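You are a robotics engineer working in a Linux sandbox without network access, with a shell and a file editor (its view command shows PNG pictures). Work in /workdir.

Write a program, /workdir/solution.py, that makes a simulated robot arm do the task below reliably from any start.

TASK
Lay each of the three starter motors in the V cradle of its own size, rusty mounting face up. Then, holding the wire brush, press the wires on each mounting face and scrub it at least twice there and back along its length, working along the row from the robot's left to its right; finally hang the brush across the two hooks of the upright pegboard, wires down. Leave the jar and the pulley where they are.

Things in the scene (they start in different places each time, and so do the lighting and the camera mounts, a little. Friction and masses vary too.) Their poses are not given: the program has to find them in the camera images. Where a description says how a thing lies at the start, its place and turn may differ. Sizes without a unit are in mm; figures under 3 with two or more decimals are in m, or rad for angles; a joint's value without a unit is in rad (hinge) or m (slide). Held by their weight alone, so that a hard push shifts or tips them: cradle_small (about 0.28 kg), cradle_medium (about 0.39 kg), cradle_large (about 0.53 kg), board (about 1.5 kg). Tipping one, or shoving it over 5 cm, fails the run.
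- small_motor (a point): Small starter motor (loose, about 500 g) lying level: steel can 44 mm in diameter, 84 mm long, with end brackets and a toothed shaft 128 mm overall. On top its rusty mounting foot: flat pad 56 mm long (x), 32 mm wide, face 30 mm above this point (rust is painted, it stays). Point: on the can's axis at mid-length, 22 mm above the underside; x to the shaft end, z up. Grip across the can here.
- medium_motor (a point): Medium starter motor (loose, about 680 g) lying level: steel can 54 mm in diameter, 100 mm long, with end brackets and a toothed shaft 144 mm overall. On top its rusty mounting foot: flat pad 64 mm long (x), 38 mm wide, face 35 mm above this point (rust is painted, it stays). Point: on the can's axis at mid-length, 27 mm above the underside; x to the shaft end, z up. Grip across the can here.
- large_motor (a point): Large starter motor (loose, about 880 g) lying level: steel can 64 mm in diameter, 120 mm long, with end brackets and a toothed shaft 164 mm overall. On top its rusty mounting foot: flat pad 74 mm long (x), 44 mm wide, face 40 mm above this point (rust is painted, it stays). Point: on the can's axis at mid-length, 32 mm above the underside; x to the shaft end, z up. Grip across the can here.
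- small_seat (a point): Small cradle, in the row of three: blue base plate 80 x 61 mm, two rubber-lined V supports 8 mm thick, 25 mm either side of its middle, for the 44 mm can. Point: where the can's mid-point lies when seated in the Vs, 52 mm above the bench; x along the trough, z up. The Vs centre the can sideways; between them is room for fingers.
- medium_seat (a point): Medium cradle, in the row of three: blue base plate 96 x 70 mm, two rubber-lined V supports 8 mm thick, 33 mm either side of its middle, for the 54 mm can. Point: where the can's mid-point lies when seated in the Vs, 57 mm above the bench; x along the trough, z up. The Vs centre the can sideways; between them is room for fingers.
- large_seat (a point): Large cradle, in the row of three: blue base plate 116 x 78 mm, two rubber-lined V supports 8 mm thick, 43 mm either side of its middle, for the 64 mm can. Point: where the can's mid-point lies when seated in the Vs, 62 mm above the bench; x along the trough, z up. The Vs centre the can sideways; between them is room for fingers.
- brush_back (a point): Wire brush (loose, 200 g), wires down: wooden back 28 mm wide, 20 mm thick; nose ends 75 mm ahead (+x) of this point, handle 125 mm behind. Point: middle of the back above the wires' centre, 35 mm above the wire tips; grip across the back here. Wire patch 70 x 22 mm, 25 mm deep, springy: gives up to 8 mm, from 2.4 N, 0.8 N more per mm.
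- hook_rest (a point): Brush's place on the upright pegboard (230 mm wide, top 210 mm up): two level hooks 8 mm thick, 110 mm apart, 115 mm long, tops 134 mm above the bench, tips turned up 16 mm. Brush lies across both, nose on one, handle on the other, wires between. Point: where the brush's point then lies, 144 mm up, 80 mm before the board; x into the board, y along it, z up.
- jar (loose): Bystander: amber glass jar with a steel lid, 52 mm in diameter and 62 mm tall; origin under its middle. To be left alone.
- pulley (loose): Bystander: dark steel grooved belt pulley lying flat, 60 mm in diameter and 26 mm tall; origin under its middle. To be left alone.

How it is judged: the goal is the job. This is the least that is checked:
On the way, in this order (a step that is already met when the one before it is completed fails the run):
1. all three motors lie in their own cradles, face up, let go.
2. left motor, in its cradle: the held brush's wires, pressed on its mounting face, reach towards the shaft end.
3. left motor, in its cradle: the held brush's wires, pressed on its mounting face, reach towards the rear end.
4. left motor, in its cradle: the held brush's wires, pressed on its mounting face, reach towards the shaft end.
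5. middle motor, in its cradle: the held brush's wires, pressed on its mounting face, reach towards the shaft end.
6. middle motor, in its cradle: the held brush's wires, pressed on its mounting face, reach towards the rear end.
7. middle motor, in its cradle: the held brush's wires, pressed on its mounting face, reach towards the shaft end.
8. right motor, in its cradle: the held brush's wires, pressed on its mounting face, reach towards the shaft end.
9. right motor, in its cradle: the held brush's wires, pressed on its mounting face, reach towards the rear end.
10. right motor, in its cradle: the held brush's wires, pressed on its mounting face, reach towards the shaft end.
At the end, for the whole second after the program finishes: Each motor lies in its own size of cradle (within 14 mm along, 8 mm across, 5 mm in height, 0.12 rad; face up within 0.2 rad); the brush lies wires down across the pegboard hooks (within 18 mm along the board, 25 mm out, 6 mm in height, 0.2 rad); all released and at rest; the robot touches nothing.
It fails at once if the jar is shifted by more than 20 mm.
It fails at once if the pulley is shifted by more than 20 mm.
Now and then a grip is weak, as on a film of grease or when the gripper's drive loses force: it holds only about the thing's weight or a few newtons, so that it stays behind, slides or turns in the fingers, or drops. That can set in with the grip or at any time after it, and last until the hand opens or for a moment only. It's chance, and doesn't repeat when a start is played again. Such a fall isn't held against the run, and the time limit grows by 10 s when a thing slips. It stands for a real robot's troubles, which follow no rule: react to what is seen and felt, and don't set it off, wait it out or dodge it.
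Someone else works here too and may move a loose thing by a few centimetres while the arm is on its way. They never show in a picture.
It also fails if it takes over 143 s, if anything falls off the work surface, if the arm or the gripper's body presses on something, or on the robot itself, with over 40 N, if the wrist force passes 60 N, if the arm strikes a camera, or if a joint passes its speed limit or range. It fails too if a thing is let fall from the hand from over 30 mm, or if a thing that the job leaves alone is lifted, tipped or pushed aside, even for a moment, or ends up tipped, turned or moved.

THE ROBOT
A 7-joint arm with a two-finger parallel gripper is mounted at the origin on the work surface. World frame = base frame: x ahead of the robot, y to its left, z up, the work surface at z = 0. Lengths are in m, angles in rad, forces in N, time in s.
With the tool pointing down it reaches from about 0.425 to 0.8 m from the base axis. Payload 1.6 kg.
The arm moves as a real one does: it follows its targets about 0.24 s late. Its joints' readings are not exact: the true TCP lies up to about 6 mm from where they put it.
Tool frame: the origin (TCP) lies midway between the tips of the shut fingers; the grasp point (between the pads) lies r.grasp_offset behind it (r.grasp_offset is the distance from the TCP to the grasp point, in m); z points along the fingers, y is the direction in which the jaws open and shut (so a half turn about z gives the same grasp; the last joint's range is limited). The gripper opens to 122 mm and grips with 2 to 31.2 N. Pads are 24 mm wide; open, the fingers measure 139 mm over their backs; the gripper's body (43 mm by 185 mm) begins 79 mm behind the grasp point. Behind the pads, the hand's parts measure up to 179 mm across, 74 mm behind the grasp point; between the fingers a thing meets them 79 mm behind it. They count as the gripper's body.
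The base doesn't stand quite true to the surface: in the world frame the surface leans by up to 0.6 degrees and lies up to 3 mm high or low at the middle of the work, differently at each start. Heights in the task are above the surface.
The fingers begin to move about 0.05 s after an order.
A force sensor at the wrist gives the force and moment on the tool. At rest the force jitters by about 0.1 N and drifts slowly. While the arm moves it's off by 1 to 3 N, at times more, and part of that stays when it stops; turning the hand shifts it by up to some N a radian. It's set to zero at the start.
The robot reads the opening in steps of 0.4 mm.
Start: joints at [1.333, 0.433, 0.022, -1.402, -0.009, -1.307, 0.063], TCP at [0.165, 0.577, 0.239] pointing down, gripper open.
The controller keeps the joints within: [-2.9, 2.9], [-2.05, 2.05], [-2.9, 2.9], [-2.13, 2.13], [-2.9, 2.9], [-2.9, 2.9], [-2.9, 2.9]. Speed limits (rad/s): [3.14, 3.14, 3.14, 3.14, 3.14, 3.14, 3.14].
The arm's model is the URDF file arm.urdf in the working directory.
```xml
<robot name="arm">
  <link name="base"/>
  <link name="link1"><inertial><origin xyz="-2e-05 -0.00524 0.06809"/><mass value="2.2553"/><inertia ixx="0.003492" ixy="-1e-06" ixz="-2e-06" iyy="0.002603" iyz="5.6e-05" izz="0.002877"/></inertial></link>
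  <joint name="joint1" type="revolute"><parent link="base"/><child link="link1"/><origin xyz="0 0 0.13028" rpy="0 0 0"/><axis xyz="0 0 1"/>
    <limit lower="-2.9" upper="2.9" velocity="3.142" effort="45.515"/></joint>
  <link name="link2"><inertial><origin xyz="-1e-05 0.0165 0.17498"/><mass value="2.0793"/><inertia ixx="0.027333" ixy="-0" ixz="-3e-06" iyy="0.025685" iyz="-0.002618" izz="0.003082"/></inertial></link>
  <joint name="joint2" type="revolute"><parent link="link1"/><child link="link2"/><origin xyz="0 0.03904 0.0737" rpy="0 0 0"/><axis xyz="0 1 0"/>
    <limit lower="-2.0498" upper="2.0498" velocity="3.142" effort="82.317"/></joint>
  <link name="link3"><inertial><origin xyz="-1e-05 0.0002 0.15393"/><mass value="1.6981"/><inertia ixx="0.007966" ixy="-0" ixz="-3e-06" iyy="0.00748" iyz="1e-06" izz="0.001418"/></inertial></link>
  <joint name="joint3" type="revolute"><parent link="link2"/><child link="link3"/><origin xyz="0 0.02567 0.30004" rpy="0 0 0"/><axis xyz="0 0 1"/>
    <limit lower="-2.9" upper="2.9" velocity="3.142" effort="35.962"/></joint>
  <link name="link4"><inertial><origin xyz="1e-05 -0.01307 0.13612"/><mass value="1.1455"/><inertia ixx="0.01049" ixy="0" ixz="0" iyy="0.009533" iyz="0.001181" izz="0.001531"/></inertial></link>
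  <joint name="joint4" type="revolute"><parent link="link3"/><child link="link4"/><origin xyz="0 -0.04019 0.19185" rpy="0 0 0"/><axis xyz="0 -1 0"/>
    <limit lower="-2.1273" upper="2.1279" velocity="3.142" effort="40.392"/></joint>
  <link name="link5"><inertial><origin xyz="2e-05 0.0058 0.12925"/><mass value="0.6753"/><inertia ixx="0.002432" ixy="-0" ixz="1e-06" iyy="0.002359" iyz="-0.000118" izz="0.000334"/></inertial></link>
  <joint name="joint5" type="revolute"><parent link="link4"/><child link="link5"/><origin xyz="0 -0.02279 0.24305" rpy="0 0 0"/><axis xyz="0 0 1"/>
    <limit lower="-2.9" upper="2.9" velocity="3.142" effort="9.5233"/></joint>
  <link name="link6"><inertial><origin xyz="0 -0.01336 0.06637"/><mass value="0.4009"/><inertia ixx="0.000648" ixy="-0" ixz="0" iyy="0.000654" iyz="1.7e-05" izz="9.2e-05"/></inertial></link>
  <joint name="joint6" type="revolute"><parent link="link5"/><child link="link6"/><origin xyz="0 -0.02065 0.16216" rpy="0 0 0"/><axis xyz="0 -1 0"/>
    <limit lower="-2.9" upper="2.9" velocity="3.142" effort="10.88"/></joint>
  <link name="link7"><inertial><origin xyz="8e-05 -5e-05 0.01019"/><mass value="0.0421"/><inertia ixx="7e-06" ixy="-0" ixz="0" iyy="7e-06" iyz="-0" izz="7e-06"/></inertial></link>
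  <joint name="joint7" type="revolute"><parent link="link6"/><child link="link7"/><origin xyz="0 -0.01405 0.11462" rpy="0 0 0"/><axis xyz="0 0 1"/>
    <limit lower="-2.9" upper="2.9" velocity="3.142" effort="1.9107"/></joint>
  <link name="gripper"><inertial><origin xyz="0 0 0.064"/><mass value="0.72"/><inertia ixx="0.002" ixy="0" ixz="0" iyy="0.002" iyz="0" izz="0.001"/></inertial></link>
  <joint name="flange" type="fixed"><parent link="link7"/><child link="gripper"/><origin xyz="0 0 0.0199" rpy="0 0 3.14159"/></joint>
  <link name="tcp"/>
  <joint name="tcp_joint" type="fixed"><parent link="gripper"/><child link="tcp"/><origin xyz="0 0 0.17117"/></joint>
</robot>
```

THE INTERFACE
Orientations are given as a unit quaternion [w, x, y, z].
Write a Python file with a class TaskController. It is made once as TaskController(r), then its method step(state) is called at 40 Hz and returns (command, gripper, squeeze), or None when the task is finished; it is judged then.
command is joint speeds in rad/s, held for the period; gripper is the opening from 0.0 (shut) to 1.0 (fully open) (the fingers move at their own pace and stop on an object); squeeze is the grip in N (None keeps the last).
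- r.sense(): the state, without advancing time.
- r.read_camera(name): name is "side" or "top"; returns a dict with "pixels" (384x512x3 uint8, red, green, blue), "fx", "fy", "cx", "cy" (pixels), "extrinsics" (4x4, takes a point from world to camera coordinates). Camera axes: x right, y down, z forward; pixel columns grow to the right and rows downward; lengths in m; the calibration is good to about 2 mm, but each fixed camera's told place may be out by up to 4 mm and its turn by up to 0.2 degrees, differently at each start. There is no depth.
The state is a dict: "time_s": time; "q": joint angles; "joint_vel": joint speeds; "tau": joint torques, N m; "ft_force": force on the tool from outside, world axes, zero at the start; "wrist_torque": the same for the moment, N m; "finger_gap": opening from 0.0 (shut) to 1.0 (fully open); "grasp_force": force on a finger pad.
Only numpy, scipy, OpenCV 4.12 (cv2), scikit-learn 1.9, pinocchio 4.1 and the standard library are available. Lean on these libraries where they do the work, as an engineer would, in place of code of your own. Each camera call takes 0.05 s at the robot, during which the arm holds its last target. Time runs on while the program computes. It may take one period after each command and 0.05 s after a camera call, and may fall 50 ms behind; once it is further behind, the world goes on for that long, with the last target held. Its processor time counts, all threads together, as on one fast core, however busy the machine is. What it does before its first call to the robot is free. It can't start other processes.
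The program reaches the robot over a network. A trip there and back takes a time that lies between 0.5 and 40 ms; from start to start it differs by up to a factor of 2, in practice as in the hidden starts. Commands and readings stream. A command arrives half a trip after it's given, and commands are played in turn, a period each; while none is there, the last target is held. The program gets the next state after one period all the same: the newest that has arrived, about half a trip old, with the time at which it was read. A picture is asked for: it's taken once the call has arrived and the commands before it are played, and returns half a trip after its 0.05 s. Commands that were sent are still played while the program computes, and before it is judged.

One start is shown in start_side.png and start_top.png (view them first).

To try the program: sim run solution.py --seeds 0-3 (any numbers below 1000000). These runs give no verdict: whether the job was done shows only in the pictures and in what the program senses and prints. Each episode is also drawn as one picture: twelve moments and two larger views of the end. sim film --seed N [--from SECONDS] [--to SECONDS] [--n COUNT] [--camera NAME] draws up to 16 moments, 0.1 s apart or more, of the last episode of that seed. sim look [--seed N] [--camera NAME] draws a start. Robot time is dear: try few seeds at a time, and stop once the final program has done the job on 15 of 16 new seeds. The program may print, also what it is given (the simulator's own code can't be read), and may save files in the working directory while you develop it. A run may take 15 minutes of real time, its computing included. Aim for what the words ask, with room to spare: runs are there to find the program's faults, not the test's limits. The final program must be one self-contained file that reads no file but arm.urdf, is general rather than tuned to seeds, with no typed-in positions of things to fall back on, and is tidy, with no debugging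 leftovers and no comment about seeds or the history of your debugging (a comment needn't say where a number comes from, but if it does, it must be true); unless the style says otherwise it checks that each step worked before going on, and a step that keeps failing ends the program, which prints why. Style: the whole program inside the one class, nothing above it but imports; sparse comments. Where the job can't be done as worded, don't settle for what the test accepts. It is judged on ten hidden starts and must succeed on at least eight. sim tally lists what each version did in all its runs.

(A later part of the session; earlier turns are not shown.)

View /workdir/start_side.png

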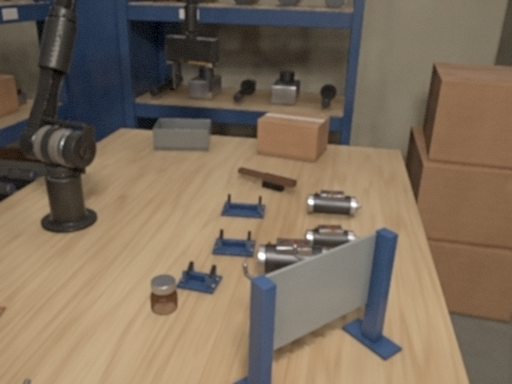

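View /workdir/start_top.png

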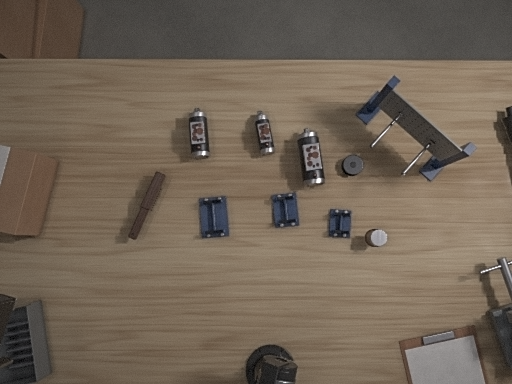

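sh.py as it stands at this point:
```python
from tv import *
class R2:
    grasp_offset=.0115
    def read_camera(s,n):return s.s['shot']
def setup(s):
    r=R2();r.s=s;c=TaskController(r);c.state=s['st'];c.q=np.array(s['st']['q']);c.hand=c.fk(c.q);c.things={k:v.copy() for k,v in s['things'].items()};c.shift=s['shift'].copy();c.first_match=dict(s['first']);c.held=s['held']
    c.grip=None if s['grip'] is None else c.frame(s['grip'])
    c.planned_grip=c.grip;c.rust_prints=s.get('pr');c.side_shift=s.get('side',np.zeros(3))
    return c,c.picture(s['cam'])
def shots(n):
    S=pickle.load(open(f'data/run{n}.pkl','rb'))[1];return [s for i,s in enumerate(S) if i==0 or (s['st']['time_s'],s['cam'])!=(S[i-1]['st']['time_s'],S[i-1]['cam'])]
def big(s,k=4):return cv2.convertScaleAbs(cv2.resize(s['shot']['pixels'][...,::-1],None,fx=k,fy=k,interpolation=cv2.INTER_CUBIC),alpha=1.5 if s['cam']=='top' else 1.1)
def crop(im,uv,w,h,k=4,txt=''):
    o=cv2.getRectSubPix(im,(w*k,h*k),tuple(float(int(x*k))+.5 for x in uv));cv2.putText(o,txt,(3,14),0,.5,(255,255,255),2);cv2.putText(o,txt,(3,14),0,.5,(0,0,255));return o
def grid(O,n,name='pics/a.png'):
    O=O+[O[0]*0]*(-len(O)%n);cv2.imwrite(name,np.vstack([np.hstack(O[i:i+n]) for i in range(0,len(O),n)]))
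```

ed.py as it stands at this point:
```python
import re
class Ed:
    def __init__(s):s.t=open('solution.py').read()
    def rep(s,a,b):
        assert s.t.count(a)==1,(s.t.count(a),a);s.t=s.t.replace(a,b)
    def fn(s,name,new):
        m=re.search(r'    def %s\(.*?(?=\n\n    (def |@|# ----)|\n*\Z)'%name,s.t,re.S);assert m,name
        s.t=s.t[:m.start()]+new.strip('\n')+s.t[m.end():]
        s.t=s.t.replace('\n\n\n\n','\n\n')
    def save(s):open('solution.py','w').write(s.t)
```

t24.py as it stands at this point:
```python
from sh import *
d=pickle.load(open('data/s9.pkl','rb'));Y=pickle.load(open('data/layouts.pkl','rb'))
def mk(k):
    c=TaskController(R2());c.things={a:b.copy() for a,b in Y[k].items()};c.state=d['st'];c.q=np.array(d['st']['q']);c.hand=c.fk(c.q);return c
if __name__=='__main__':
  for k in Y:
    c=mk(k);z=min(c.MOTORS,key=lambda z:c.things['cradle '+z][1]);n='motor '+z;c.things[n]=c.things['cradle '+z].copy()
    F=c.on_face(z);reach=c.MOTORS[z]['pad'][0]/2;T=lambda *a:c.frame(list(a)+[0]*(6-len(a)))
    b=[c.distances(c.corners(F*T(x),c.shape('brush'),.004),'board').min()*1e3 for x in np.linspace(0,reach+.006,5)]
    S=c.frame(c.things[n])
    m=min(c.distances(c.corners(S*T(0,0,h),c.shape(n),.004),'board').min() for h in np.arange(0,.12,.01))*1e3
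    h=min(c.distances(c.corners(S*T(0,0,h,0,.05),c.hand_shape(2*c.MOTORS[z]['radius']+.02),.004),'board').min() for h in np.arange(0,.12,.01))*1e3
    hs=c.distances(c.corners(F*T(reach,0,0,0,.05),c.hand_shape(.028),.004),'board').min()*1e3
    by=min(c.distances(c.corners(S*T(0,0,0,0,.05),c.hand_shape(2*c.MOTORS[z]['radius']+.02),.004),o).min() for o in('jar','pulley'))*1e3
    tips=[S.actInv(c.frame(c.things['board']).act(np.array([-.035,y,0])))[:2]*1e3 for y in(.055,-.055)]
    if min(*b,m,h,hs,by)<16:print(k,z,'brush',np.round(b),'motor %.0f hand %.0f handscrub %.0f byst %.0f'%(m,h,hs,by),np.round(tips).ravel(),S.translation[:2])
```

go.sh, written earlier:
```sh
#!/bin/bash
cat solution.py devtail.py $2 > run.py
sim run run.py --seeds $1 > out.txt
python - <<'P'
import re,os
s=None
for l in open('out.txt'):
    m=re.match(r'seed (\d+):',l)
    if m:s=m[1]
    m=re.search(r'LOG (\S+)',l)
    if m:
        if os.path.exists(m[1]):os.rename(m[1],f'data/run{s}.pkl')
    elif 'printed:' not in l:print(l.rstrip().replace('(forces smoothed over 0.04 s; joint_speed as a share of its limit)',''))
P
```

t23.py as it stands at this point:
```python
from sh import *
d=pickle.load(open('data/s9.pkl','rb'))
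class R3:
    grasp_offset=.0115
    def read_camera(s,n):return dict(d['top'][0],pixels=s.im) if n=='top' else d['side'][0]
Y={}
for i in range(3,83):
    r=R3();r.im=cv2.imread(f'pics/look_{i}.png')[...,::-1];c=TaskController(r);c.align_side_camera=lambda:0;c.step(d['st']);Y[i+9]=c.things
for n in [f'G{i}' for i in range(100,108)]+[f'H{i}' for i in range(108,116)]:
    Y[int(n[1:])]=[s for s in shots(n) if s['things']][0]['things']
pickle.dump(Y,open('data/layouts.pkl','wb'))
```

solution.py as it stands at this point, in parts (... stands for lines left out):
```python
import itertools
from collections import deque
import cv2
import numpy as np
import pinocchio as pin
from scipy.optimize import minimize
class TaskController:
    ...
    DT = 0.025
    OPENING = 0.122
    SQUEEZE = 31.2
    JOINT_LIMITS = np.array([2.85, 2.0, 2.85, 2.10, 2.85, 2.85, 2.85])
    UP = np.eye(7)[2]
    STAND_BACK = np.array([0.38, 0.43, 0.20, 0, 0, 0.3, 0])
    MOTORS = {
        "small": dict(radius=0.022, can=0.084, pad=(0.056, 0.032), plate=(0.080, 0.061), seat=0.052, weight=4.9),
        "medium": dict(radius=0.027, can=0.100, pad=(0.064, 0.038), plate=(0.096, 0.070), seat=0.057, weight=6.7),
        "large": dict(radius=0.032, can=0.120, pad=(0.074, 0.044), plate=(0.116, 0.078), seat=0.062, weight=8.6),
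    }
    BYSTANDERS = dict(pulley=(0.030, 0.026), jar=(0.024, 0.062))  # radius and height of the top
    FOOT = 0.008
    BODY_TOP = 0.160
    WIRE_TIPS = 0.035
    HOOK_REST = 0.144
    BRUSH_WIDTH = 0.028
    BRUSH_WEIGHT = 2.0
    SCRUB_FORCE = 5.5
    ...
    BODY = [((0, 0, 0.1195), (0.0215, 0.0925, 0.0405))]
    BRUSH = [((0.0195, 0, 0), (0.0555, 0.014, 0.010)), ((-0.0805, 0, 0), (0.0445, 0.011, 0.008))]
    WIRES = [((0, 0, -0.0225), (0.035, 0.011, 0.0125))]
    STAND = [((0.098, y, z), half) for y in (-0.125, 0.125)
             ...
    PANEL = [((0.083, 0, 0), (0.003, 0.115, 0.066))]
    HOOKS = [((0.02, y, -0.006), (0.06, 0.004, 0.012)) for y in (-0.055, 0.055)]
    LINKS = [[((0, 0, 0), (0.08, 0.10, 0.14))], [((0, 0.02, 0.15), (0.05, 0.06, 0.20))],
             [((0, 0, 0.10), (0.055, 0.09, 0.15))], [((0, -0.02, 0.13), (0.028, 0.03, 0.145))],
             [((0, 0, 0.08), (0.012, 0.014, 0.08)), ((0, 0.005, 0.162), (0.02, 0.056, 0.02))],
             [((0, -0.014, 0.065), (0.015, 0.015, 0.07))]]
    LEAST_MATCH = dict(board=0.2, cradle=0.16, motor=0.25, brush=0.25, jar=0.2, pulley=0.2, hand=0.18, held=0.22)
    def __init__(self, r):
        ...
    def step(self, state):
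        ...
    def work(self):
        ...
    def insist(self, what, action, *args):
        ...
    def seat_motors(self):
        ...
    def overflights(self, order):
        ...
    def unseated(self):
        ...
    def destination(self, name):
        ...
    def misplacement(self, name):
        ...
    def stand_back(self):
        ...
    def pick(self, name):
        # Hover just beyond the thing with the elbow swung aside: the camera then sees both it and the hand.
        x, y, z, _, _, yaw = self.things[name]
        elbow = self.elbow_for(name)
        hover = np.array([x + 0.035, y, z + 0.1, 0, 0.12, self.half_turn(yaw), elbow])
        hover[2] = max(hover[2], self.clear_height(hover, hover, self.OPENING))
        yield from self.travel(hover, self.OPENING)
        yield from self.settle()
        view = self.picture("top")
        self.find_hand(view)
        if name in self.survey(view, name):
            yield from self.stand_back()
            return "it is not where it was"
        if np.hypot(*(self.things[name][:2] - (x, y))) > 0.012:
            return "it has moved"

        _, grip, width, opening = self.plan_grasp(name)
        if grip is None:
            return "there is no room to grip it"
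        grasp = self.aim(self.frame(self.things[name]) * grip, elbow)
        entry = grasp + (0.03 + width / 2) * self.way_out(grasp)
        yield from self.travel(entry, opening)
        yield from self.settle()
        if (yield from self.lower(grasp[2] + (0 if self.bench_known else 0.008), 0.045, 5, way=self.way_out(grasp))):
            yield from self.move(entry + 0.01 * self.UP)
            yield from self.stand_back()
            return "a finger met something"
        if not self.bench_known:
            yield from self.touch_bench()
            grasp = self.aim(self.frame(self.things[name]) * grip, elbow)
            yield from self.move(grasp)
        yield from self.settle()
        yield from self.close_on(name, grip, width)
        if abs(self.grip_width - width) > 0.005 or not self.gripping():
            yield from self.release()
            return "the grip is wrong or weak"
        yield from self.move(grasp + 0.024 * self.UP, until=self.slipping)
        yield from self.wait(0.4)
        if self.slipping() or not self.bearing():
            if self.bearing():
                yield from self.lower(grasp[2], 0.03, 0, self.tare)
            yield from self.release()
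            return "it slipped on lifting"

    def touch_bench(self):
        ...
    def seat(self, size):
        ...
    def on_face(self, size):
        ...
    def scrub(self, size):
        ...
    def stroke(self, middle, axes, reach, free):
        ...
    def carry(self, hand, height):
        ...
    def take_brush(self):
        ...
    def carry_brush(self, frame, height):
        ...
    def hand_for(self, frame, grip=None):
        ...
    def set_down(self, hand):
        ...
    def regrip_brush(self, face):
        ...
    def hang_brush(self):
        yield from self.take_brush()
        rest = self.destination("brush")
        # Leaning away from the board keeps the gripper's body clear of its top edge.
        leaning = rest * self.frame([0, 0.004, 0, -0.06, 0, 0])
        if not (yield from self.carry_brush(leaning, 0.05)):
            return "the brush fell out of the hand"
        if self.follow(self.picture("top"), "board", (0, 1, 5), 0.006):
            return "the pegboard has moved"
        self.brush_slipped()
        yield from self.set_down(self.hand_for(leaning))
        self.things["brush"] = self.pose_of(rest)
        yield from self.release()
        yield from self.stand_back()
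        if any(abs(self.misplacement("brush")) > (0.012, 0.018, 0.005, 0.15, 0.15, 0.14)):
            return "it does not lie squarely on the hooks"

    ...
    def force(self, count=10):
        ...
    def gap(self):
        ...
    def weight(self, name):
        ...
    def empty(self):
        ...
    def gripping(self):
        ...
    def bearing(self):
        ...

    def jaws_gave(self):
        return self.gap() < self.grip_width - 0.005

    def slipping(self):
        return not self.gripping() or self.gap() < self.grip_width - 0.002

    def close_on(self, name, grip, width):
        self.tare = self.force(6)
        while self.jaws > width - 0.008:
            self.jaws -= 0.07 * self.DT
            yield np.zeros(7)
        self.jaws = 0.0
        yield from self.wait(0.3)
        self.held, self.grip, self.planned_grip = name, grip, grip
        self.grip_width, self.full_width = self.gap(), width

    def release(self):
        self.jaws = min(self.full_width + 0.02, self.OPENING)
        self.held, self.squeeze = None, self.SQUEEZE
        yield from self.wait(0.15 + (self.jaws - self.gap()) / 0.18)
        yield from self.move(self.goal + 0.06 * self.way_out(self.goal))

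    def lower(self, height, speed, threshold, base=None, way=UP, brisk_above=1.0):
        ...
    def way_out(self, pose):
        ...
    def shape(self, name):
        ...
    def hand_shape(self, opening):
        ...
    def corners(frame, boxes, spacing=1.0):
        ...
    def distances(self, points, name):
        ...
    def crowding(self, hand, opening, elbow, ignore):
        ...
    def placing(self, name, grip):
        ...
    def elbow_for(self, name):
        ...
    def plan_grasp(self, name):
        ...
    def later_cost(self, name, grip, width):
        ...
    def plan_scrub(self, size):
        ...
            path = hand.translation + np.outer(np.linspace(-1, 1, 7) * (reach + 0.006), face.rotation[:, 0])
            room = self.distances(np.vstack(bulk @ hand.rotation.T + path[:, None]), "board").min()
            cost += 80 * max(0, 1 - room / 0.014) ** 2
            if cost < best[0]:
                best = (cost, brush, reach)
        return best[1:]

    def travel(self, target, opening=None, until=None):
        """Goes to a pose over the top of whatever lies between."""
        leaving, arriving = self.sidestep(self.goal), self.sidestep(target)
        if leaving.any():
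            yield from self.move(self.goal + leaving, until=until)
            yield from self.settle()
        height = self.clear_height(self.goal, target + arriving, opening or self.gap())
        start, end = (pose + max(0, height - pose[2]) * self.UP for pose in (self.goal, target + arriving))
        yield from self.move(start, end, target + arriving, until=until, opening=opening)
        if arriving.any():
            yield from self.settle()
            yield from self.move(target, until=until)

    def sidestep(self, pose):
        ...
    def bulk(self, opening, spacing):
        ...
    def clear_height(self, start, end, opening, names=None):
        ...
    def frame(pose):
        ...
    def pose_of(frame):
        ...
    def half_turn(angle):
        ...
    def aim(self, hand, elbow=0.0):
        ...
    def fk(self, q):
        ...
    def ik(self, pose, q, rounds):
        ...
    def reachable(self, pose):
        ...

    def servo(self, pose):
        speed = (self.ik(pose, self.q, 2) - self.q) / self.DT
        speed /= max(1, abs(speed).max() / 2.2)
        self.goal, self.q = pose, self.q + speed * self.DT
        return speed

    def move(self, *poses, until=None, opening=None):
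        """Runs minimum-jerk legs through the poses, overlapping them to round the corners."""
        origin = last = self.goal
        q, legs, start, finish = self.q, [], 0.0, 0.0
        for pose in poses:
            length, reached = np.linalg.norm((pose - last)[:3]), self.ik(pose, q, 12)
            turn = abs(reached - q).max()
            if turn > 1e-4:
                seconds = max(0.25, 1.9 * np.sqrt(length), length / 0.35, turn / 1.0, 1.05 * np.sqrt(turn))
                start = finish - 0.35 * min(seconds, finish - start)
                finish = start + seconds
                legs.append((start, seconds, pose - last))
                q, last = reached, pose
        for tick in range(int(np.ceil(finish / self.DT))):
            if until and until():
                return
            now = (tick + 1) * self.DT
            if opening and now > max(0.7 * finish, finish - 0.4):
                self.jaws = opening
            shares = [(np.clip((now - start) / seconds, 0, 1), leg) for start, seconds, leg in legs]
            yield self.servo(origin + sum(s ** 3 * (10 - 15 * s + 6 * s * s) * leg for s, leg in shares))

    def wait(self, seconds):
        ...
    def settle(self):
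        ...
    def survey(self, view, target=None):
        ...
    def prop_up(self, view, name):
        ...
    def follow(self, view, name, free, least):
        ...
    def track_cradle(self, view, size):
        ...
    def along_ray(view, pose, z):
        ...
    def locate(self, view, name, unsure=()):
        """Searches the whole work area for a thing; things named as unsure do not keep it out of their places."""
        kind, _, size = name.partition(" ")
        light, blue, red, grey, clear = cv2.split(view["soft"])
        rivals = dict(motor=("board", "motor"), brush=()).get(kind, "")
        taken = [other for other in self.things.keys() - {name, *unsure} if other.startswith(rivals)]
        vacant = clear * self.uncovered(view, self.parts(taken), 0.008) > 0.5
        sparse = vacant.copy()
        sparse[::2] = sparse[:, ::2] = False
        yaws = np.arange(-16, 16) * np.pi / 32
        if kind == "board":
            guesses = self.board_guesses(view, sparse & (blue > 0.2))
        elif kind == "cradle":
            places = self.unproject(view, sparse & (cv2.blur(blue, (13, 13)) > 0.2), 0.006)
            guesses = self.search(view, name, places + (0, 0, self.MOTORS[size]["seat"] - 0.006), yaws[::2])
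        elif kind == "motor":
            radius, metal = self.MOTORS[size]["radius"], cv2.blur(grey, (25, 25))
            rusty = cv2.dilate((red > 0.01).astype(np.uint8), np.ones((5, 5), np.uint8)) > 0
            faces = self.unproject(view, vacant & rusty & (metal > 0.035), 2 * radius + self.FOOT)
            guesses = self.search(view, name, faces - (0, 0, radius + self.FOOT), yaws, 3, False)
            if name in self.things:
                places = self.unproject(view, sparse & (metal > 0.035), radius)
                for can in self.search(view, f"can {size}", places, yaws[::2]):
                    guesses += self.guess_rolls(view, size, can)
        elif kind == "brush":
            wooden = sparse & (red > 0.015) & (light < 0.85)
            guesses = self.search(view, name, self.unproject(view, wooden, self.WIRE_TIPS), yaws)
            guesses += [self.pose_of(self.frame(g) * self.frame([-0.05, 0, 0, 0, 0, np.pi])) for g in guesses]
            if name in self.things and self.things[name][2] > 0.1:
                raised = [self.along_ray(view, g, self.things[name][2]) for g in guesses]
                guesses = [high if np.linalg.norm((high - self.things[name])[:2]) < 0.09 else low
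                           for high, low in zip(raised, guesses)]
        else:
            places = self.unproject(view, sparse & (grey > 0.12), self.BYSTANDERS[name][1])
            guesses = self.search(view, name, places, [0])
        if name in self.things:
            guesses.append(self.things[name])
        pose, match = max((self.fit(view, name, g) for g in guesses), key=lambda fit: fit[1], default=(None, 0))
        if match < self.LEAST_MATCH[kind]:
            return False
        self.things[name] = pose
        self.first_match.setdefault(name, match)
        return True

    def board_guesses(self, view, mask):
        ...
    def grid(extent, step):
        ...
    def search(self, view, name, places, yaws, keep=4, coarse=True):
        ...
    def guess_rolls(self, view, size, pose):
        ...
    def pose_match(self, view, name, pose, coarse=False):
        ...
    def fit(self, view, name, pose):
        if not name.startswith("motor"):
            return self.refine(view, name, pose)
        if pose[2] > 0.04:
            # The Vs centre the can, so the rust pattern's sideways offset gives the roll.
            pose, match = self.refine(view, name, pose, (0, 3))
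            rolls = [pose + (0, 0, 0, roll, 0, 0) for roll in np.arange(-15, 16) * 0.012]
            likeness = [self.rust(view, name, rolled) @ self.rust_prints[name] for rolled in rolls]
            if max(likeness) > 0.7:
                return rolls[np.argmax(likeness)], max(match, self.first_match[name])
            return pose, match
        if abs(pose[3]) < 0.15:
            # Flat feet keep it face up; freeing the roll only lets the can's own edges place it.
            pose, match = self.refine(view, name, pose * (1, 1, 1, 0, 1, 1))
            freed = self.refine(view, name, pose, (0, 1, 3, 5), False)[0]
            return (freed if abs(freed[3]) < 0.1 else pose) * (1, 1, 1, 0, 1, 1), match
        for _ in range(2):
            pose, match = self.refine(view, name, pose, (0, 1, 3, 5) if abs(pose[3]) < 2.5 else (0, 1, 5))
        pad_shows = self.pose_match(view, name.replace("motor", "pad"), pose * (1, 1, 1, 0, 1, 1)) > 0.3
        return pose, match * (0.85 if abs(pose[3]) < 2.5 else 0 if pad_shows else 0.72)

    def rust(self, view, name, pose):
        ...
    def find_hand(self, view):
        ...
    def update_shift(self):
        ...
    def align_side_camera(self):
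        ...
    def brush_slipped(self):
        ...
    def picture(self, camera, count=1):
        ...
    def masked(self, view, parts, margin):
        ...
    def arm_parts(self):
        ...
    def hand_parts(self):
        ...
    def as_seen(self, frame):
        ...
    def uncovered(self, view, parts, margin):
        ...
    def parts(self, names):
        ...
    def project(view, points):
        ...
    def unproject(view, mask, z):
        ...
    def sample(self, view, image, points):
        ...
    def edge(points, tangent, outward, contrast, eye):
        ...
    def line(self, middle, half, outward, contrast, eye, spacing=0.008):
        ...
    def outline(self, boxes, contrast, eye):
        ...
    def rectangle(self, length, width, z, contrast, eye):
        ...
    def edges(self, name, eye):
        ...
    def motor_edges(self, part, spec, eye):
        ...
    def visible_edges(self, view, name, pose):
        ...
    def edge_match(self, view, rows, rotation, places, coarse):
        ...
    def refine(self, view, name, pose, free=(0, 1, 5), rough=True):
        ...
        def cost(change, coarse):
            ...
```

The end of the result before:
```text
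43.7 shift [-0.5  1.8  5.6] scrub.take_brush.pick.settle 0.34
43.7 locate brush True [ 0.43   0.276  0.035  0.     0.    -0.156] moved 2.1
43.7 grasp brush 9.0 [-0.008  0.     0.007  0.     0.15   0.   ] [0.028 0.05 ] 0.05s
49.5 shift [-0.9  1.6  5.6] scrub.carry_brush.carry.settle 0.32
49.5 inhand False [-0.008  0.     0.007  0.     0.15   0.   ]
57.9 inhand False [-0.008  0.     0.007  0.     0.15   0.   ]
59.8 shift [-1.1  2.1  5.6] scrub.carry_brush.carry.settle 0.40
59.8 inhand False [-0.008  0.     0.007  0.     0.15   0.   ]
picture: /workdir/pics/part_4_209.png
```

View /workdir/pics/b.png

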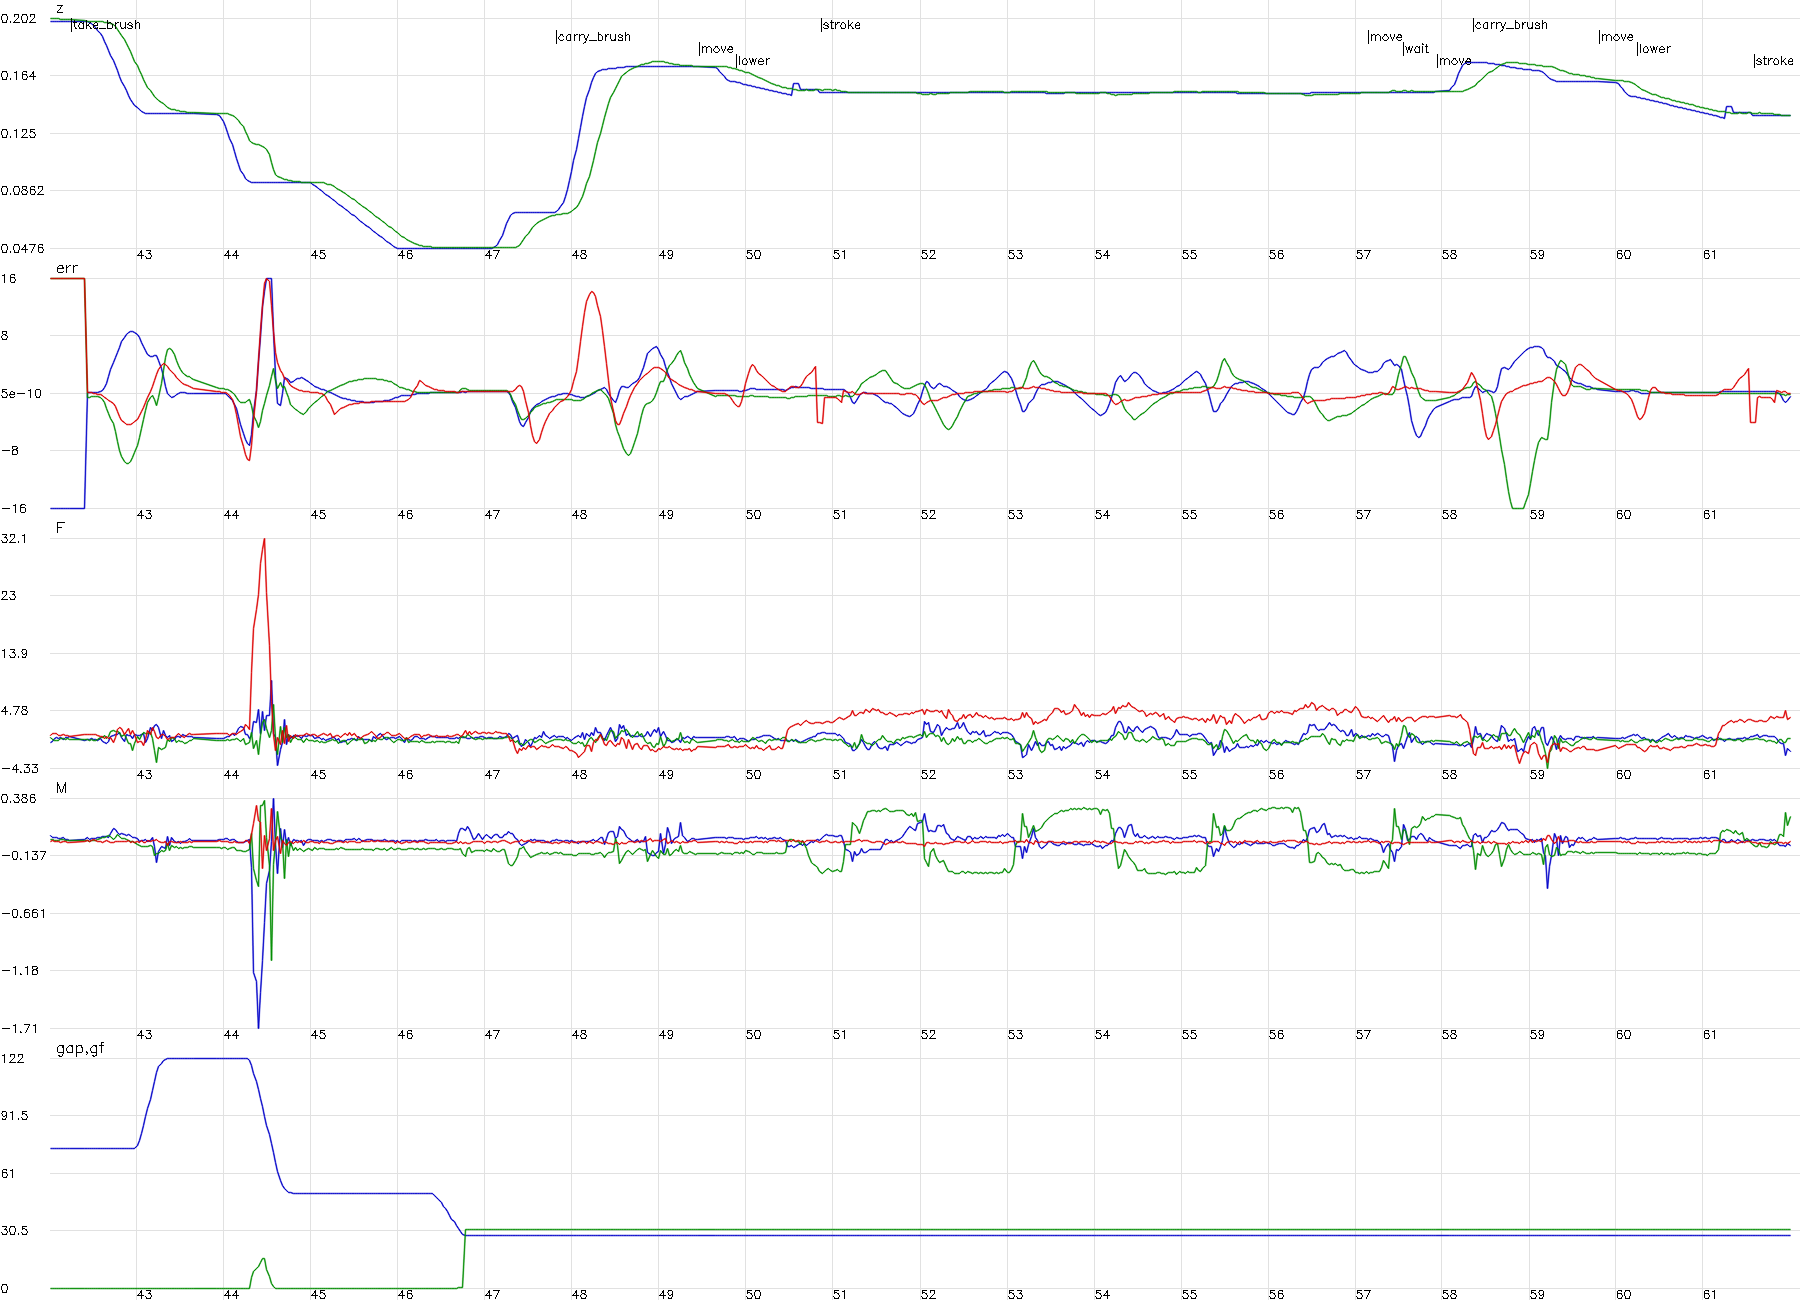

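```bash
cd /workdir && cat > dry.py <<'E'
import sys,pickle,importlib.util,numpy as np,io,contextlib
from collections import deque
from multiprocessing import Pool
sp=importlib.util.spec_from_file_location('s',sys.argv[1]);M=importlib.util.module_from_spec(sp);sp.loader.exec_module(M)
Y=pickle.load(open('data/layouts.pkl','rb'))
class R:grasp_offset=.0115
class C(M.TaskController):
    def picture(s,*a):return None
    def locate(s,v,n,*a):s.things[n]=s.L[n].copy();return True
    def rust(s,*a):return 0
    def align_side_camera(s):pass
    def find_hand(s,v):pass
    def survey(s,*a):return []
    def brush_slipped(s):return False
    def follow(s,*a):return False
def run(k):
    c=C(R());c.L=Y[k];q=np.array([1.333,.433,.022,-1.402,-.009,-1.307,.063]);tq=q.copy();D=deque([q.copy()]*8);J=deque([.122]*2);gap=.122;v=q*0;F=0;out={};buf=io.StringIO()
    for i in range(5800):
        t=i*.025
        with contextlib.redirect_stdout(buf):o=c.step(dict(time_s=t,q=q.copy(),joint_vel=v,ft_force=[0,0,F],finger_gap=gap/.122,grasp_force=31 if c.jaws<gap-.002 else 0))
        if o is None:break
        g=c.job;tag=[];loc={}
        while g is not None:tag.append(g.gi_code.co_name);loc[g.gi_code.co_name]=g.gi_frame.f_locals;g=g.gi_yieldfrom
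        tq=tq+o[0]*.025;D.append(tq);v=(D.popleft()-q)*.26/.025;q=q+v*.025;J.append(c.jaws);j=J.popleft()
        w=loc['close_on']['width'] if 'close_on' in loc else c.full_width if c.held or 'release' in loc else 0
        gap=max(w,gap+np.clip(j-gap,-.0045,.0045));H=c.fk(q);F=max(0,-c.corners(H,c.hand_shape(gap))[:,2].min())*3000
        skip=set()
        if c.held:
            P=H*c.grip.inverse();F-=c.weight(c.held);last=c.held
            for d,kk,f0 in [(c.destination(c.held),4000,0)]+[(c.on_face(z),800,2.4) for z in c.MOTORS if c.held=='brush']:
                e=d.translation-P.translation
                if np.hypot(*e[:2])<(.05 if f0 else .02) and e[2]>0:F+=f0+kk*e[2]
        if i%2==0:
            target=c.held or (last if 'release' in loc else loc['pick']['name'] if 'pick' in loc and ('lower' in loc or 'close_on' in loc or 'grasp' in loc['pick'] and 'travel' not in loc and H.translation[2]<.05) else None)
            near=[n for n in c.things if n!=target and np.linalg.norm(c.things[n][:3]-H.translation)<(.33 if n=='board' else .24)]
            parts={'hand':c.corners(H,c.hand_shape(gap),.01)} if near else {}
            if c.held and near:parts[c.held]=c.corners(P,c.shape(c.held),.01)
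            for a,p in parts.items():
                for n in near:
                    if a!='hand' and (n==a.replace('motor','cradle') and np.hypot(*(P.translation-c.things[n][:3])[:2])<.01 or a=='brush' and ('stroke' in loc and n[0]=='m' or n[0] in 'mb' and np.hypot(*(P.translation-c.things[n][:3])[:2])<.045 and 'travel' not in loc)):continue
                    if n==locals().get('last') and np.hypot(*(H.translation-c.things[n][:3])[:2])<.012:continue
                    if a=='brush' and n[0]=='m' and np.hypot(*(P.translation-c.things[n][:3])[:2])<.012:continue
                    if n in c.BYSTANDERS:
                        r,h=(.03,.026) if n=='pulley' else (.026,.062);d=np.hypot(np.maximum(np.linalg.norm(p[:,:2]-c.things[n][:2],axis=1)-r,0),np.maximum(p[:,2]-h,0)).min()
                    else:d=c.distances(p,n).min()
                    if d<(.003 if a=='hand' and n[0]=='c' and np.hypot(*(H.translation-c.things[n][:3])[:2])<.01 else .007) and d<out.get((a,n),(1,))[0]:out[a,n]=(d,t,'.'.join(tag[2:][-3:]))
    s=buf.getvalue()
    return k,t,('' if s.startswith('Done') else s),['%s/%s %.0f@%.1f %s'%(a,n,d*1e3,t,g) for (a,n),(d,t,g) in out.items()]
if __name__=='__main__':
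    ks=[int(a) for a in sys.argv[2:]] or list(Y);T=[]
    with Pool() as p:
        for k,t,s,o in p.imap(run,ks):
            T.append(t)
            if s or o:print(k,'%.0f'%t,s,*o,sep=' | ',flush=True)
    print(len(T),min(T),max(T))
E
export OMP_NUM_THREADS=1; nproc; python - <<'E'
from sh import *
Y=pickle.load(open('data/layouts.pkl','rb'))
for n in list(range(200,208))+[209]:Y[n]=[s for s in shots(n) if s['things']][0]['things']
pickle.dump(Y,open('data/layouts.pkl','wb'))
E
cp solution.py data/sol_J.py; time python dry.py data/sol_J.py 209 200 207; python dry.py data/sol_H.py 114
```

```bash
cd /workdir && cat > t29.py <<'E'
from sh import *
for s in [s for s in shots('J209') if s['cam']=='top' and s['st']['time_s']>=86 and 'stand_back' in s['tag']][:4]:
    c,v=setup(s);n='motor large';p=np.array([.42,.184,.062,0,0,.101]);q,m=c.refine(v,'can large',p,(0,))
    R=np.arange(-60,61)*.024;L=np.array([c.rust(v,n,q+(0,0,0,r,0,0))*c.rust_prints[n] for r in R]);a,b=L[:,::2].sum(1),L[:,1::2].sum(1)
    print(s['st']['time_s'],q,R[(a+b).argmax()],(a+b).max(),R[b.argmax()],b.max(),np.sort(a+b)[-12]);c.survey(v);print('  ',c.things[n],c.things['cradle large'])
E
OMP_NUM_THREADS=1 python t29.py
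```

```text
1
209 | 78 |  | hand/motor large 2@37.8 insist.pick.settle
3 77.67500000000001 78.825
114 | 78 |  | motor large/board 0@31.2 carry.travel.move | hand/board 5@33.3 seat.set_down.lower | brush/board 0@64.4 scrub.stroke
1 78.45 78.45

real	0m3.507s
user	0m8.960s
sys	0m0.091s
```

```text
86.2333 [0.417 0.184 0.062 0.    0.    0.101] -0.6 0.8384878167840377 -0.624 0.453746399076836 0.6471585359075166
   [ 0.418  0.167  0.08  -1.05   0.     0.106] [0.418 0.184 0.062 0.    0.    0.101]
106.8417 [0.416 0.184 0.062 0.    0.    0.101] -0.24 0.9652936266972598 -0.24 0.48770559881890635 0.6000652674808511
   [ 0.416  0.183  0.062 -0.234  0.     0.101] [0.423 0.131 0.062 0.    0.    0.085]
113.575 [0.416 0.184 0.062 0.    0.    0.101] -0.24 0.9666875936300497 -0.24 0.48829762169833785 0.5931473995797408
   [ 0.416  0.183  0.062 -0.238  0.     0.101] [0.423 0.131 0.062 0.    0.    0.094]
120.2417 [0.416 0.184 0.062 0.    0.    0.101] -0.216 0.9608042588879382 -0.24 0.4863860037480351 0.5914819940543905
   [ 0.416  0.183  0.062 -0.23   0.     0.101] [0.423 0.131 0.062 0.    0.    0.094]
```

```bash
cd /workdir && python - <<'E'
from ed import Ed
e=Ed()
e.rep('''        yield from self.travel(hover, self.OPENING)
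''','''        yield from self.travel(hover)
        self.jaws = self.OPENING
''')
e.rep('''        yield from self.travel(entry, opening)
''','''        yield from self.set_jaws(opening)
        yield from self.travel(entry)
''')
e.rep('''        self.jaws = min(self.full_width + 0.02, self.OPENING)
        self.held, self.squeeze = None, self.SQUEEZE
        yield from self.wait(0.15 + (self.jaws - self.gap()) / 0.18)
''','''        self.held, self.squeeze = None, self.SQUEEZE
        yield from self.set_jaws(self.full_width + 0.02)
''')
e.rep('''    def close_on(self''','''    def set_jaws(self, opening):
        self.jaws = opening
        yield from self.wait(0.15 + abs(opening - self.gap()) / 0.18)

    def close_on(self''')
e.rep('def travel(self, target, opening=None, until=None)','def travel(self, target, until=None)')
e.rep('target + arriving, opening or self.gap())','target + arriving, self.gap())')
e.rep('until=until, opening=opening)','until=until)')
e.rep('*poses, until=None, opening=None)','*poses, until=None)')
e.rep('''            if opening and now > max(0.7 * finish, finish - 0.4):
                self.jaws = opening
''','')
e.rep('''            rolls = [pose + (0, 0, 0, roll, 0, 0) for roll in np.arange(-15, 16) * 0.012]
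            likeness = [self.rust(view, name, rolled) @ self.rust_prints[name] for rolled in rolls]
            if max(likeness) > 0.7:
                return rolls[np.argmax(likeness)], max(match, self.first_match[name])
            return pose, match
''','''            best = pose
            for turns in (np.arange(-20, 21) * 0.06, np.arange(-5, 6) * 0.01):
                rolls = [best + (0, 0, 0, turn, 0, 0) for turn in turns]
                likeness = [self.rust(view, name, rolled) @ self.rust_prints[name] for rolled in rolls]
                best = rolls[np.argmax(likeness)]
            return (best, max(match, self.first_match[name])) if max(likeness) > 0.7 else (pose, match)
''')
e.rep('''self.BYSTANDERS[name][1])
            guesses''','''self.BYSTANDERS[name][1])
            if name in self.things:
                places = places[np.linalg.norm(places - self.things[name][:3], axis=1) < 0.06]
            guesses''')
e.save()
E
export OMP_NUM_THREADS=1; sed -i 's/\[:4\]:/[:2]:/' t29.py; python t29.py; time python dry.py solution.py
```

```text
86.2333 [0.417 0.184 0.062 0.    0.    0.101] -0.6 0.8384878167840377 -0.624 0.453746399076836 0.6471585359075166
   [ 0.418  0.184  0.062 -0.617  0.     0.101] [0.418 0.184 0.062 0.    0.    0.101]
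106.8417 [0.416 0.184 0.062 0.    0.    0.101] -0.24 0.9652936266972598 -0.24 0.48770559881890635 0.6000652674808511
   [ 0.416  0.183  0.062 -0.236  0.     0.101] [0.423 0.131 0.062 0.    0.    0.088]
21 | 79 |  | hand/board 7@75.7 set_down.lower.wait
23 | 81 |  | motor large/cradle large 3@12.7 seat.carry.settle | motor large/board 3@13.1 seat.set_down.lower
28 | 80 |  | motor large/brush 3@9.4 pick.move
61 | 79 |  | hand/board 1@76.0 set_down.lower.wait
67 | 81 |  | hand/board 4@31.0 pick.wait
86 | 79 |  | hand/board 7@75.7 set_down.lower.wait
109 | 79 |  | hand/board 7@75.5 set_down.lower.wait
111 | 79 |  | hand/board 7@76.0 set_down.lower.wait
114 | 80 |  | motor large/cradle large 3@33.3 seat.carry.settle
115 | 79 |  | hand/board 2@76.0 set_down.lower.wait
105 78.325 81.5

real	1m14.135s
user	4m48.407s
sys	0m0.610s
```

```bash
cd /workdir && export OMP_NUM_THREADS=1; cat > t30.py <<'E'
from t24 import *
for k in (21,61,115):
    c=mk(k)
    for z in c.MOTORS:c.things['motor '+z]=c.things['cradle '+z].copy()
    print(k,c.pose_of(c.plan_grasp('brush')[1]))
s=[s for s in shots('J209') if s['cam']=='top' and s['st']['time_s']>=106][0];c,v=setup(s)
print(c.things['motor large'],c.things['cradle large'],c.first_match['cradle large'])
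r=c.refine
def ref(v,n,p,*a):
    o=r(v,n,p,*a)
    if n=='cradle large':print(c.things['motor large'],o,c.visible_edges(v,n,p)[1],c.pose_match(v,n,o[0]))
    return o
c.refine=ref;c.survey(v)
E
python t30.py
```

```text
21 [-0.008  0.     0.002  0.     0.15   0.   ]
61 [-0.008  0.     0.002  0.     0.3    0.   ]
115 [-0.008  0.     0.002  0.     0.15   0.   ]
[ 0.418  0.184  0.062  0.    -0.     0.101] [0.418 0.184 0.062 0.    0.    0.101] 0.32937039609002294
[ 0.416  0.183  0.062 -0.236  0.     0.101] (array([0.418, 0.188, 0.062, 0.   , 0.   , 0.105]), np.float64(0.01661657886699049)) 0.32051282051282054 0.005319224172045741
[ 0.416  0.183  0.062 -0.236  0.     0.101] (array([0.423, 0.131, 0.062, 0.   , 0.   , 0.088]), np.float64(0.32090095553089504)) 0.5641025641025641 0.18967310480320856
```

```bash
cd /workdir && export OMP_NUM_THREADS=1; cat > t31.py <<'E'
from sh import *
O=[]
for t in (86,106):
    s=[s for s in shots('J209') if s['cam']=='top' and s['st']['time_s']>=t][0];c,v=setup(s);im=big(s,6);n='cradle large';p=c.things[n].copy();c.survey(v)
    print(c.things)
    b=c.masked(v,c.parts(c.things.keys()-{n}),-.003)
    cs,_=cv2.findContours((b['sharp'][...,4]<.5).astype('u1'),0,1);cv2.drawContours(im,[x*6+3 for x in cs],-1,(255,255,0))
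    draw(c,v,im,n,p,6);O.append(crop(im,c.project(v,p[:3]),130,110,6,str(t)))
grid(O,2)
E
python t31.py
```

View /workdir/pics/a.png

```text
{'board': array([ 0.504, -0.292,  0.144,  0.   ,  0.   , -0.718]), 'motor large': array([ 0.418,  0.184,  0.062, -0.617,  0.   ,  0.101]), 'motor medium': array([ 0.421, -0.017,  0.057,  0.008,  0.   ,  0.049]), 'motor small': array([ 0.38 , -0.191,  0.052, -0.024,  0.   , -0.119]), 'cradle large': array([0.418, 0.184, 0.062, 0.   , 0.   , 0.101]), 'cradle medium': array([ 0.421, -0.017,  0.057,  0.   ,  0.   ,  0.049]), 'cradle small': array([ 0.377, -0.19 ,  0.052,  0.   ,  0.   , -0.119]), 'brush': array([ 0.501, -0.291,  0.144,  0.   ,  0.   ,  0.871]), 'pulley': array([ 0.534, -0.274,  0.026,  0.   ,  0.   ,  0.064]), 'jar': array([ 0.411, -0.284,  0.062,  0.   ,  0.   ,  0.1  ])}
{'board': array([ 0.504, -0.292,  0.144,  0.   ,  0.   , -0.718]), 'motor large': array([ 0.416,  0.183,  0.062, -0.236,  0.   ,  0.101]), 'motor medium': array([ 0.421, -0.017,  0.057,  0.005,  0.   ,  0.049]), 'motor small': array([ 0.38 , -0.191,  0.052, -0.024,  0.   , -0.119]), 'cradle large': array([0.423, 0.131, 0.062, 0.   , 0.   , 0.088]), 'cradle medium': array([ 0.421, -0.017,  0.057,  0.   ,  0.   ,  0.049]), 'cradle small': array([ 0.377, -0.19 ,  0.052,  0.   ,  0.   , -0.119]), 'brush': array([ 0.501, -0.291,  0.144,  0.   ,  0.   ,  0.871]), 'pulley': array([ 0.534, -0.274,  0.026,  0.   ,  0.   ,  0.064]), 'jar': array([ 0.411, -0.284,  0.062,  0.   ,  0.   ,  0.169])}
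```

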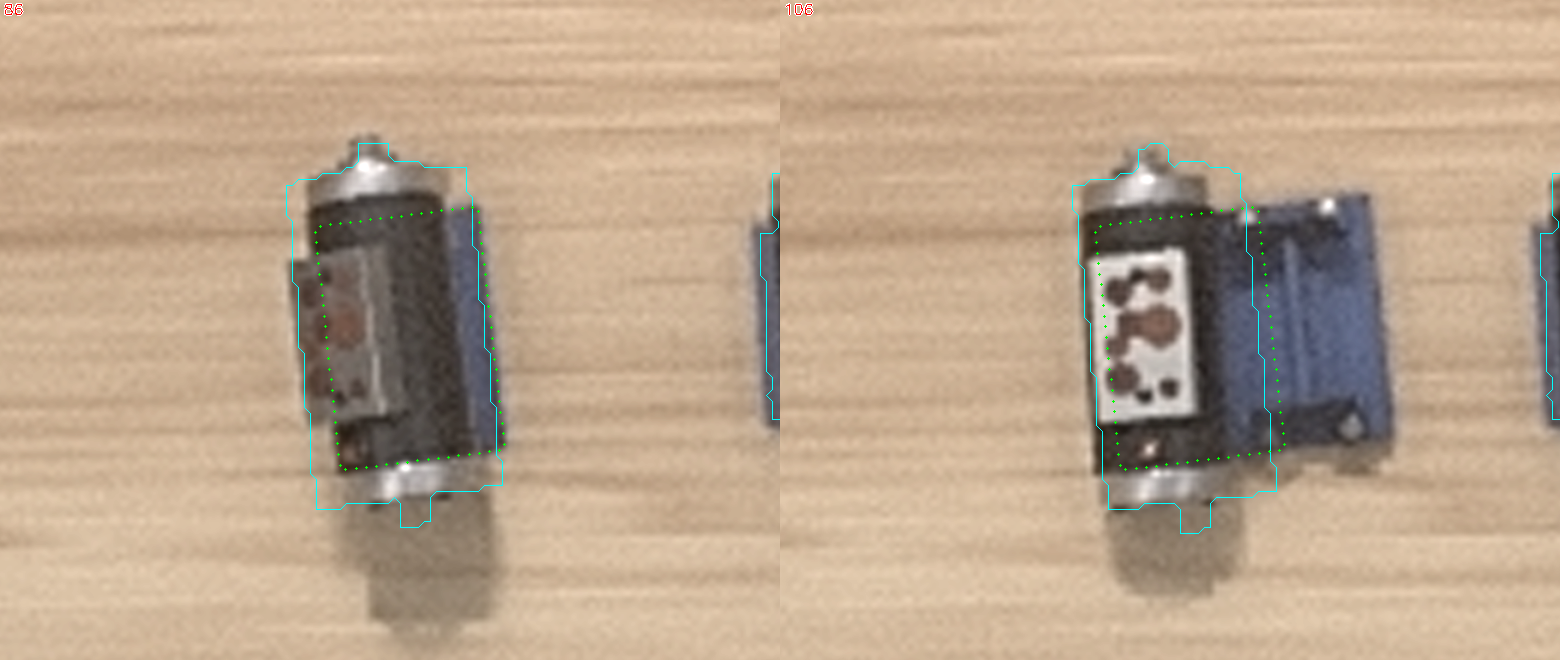

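```bash
cd /workdir && export OMP_NUM_THREADS=1; python - <<'E'
from ed import Ed
e=Ed()
e.rep('''        # Leaning away from the board keeps the gripper's body clear of its top edge.
        leaning = rest * self.frame([0, 0.004, 0, -0.06, 0, 0])
''','''        # Leaning away from the board keeps the gripper's body clear of its top edge; a pitched hand needs more.
        lean = min(0.05 + 0.3 * abs(self.grip.rotation[2, 0]), 0.2)
        leaning = rest * self.frame([0, 0.004, 0, -lean, 0, 0])
''')
e.save()
E
python dry.py solution.py 21 61 86 109 111 115; awk 'length>120' solution.py; md5sum solution.py; unset OMP_NUM_THREADS; ./go.sh 209,61
```

```text
6 78.825 79.42500000000001
9a0e3ef41e11d6feded2a3cf2baaac5e  solution.py
seed 209: ran (90.13 s, 3.78 s of it while the program computed)
  peaks : {'wrist_N': 9.22, 'joint_speed': 0.53}
    Done: motors seated and scrubbed, brush on its hooks.
    motor large [ 1.495  0.     0.    -0.067 -0.     0.   ]
    motor medium [-0.531  0.     0.     0.001 -0.     0.   ]
    motor small [ 2.546 -0.     0.    -0.012 -0.     0.   ]
    brush [ 0.991  2.359  0.     0.    -0.     0.018]
seed 61: ran (91.86 s, 4.22 s of it while the program computed)
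  peaks : {'wrist_N': 11.0, 'joint_speed': 0.53}; upsets: ['starter_small was moved 24 mm at 3.5 s']
    Done: motors seated and scrubbed, brush on its hooks.
    motor large [ 0.371  0.     0.     0.019 -0.     0.   ]
    motor medium [-2.352 -0.     0.     0.     0.     0.   ]
    motor small [ 1.758  0.     0.    -0.002  0.     0.   ]
    brush [ 0.293  3.894  0.     0.    -0.     0.005]
seed 61 drawn, picture: /workdir/pics/film_76_61.png
seed 209 drawn, picture: /workdir/pics/film_76_209.png
2 run
```

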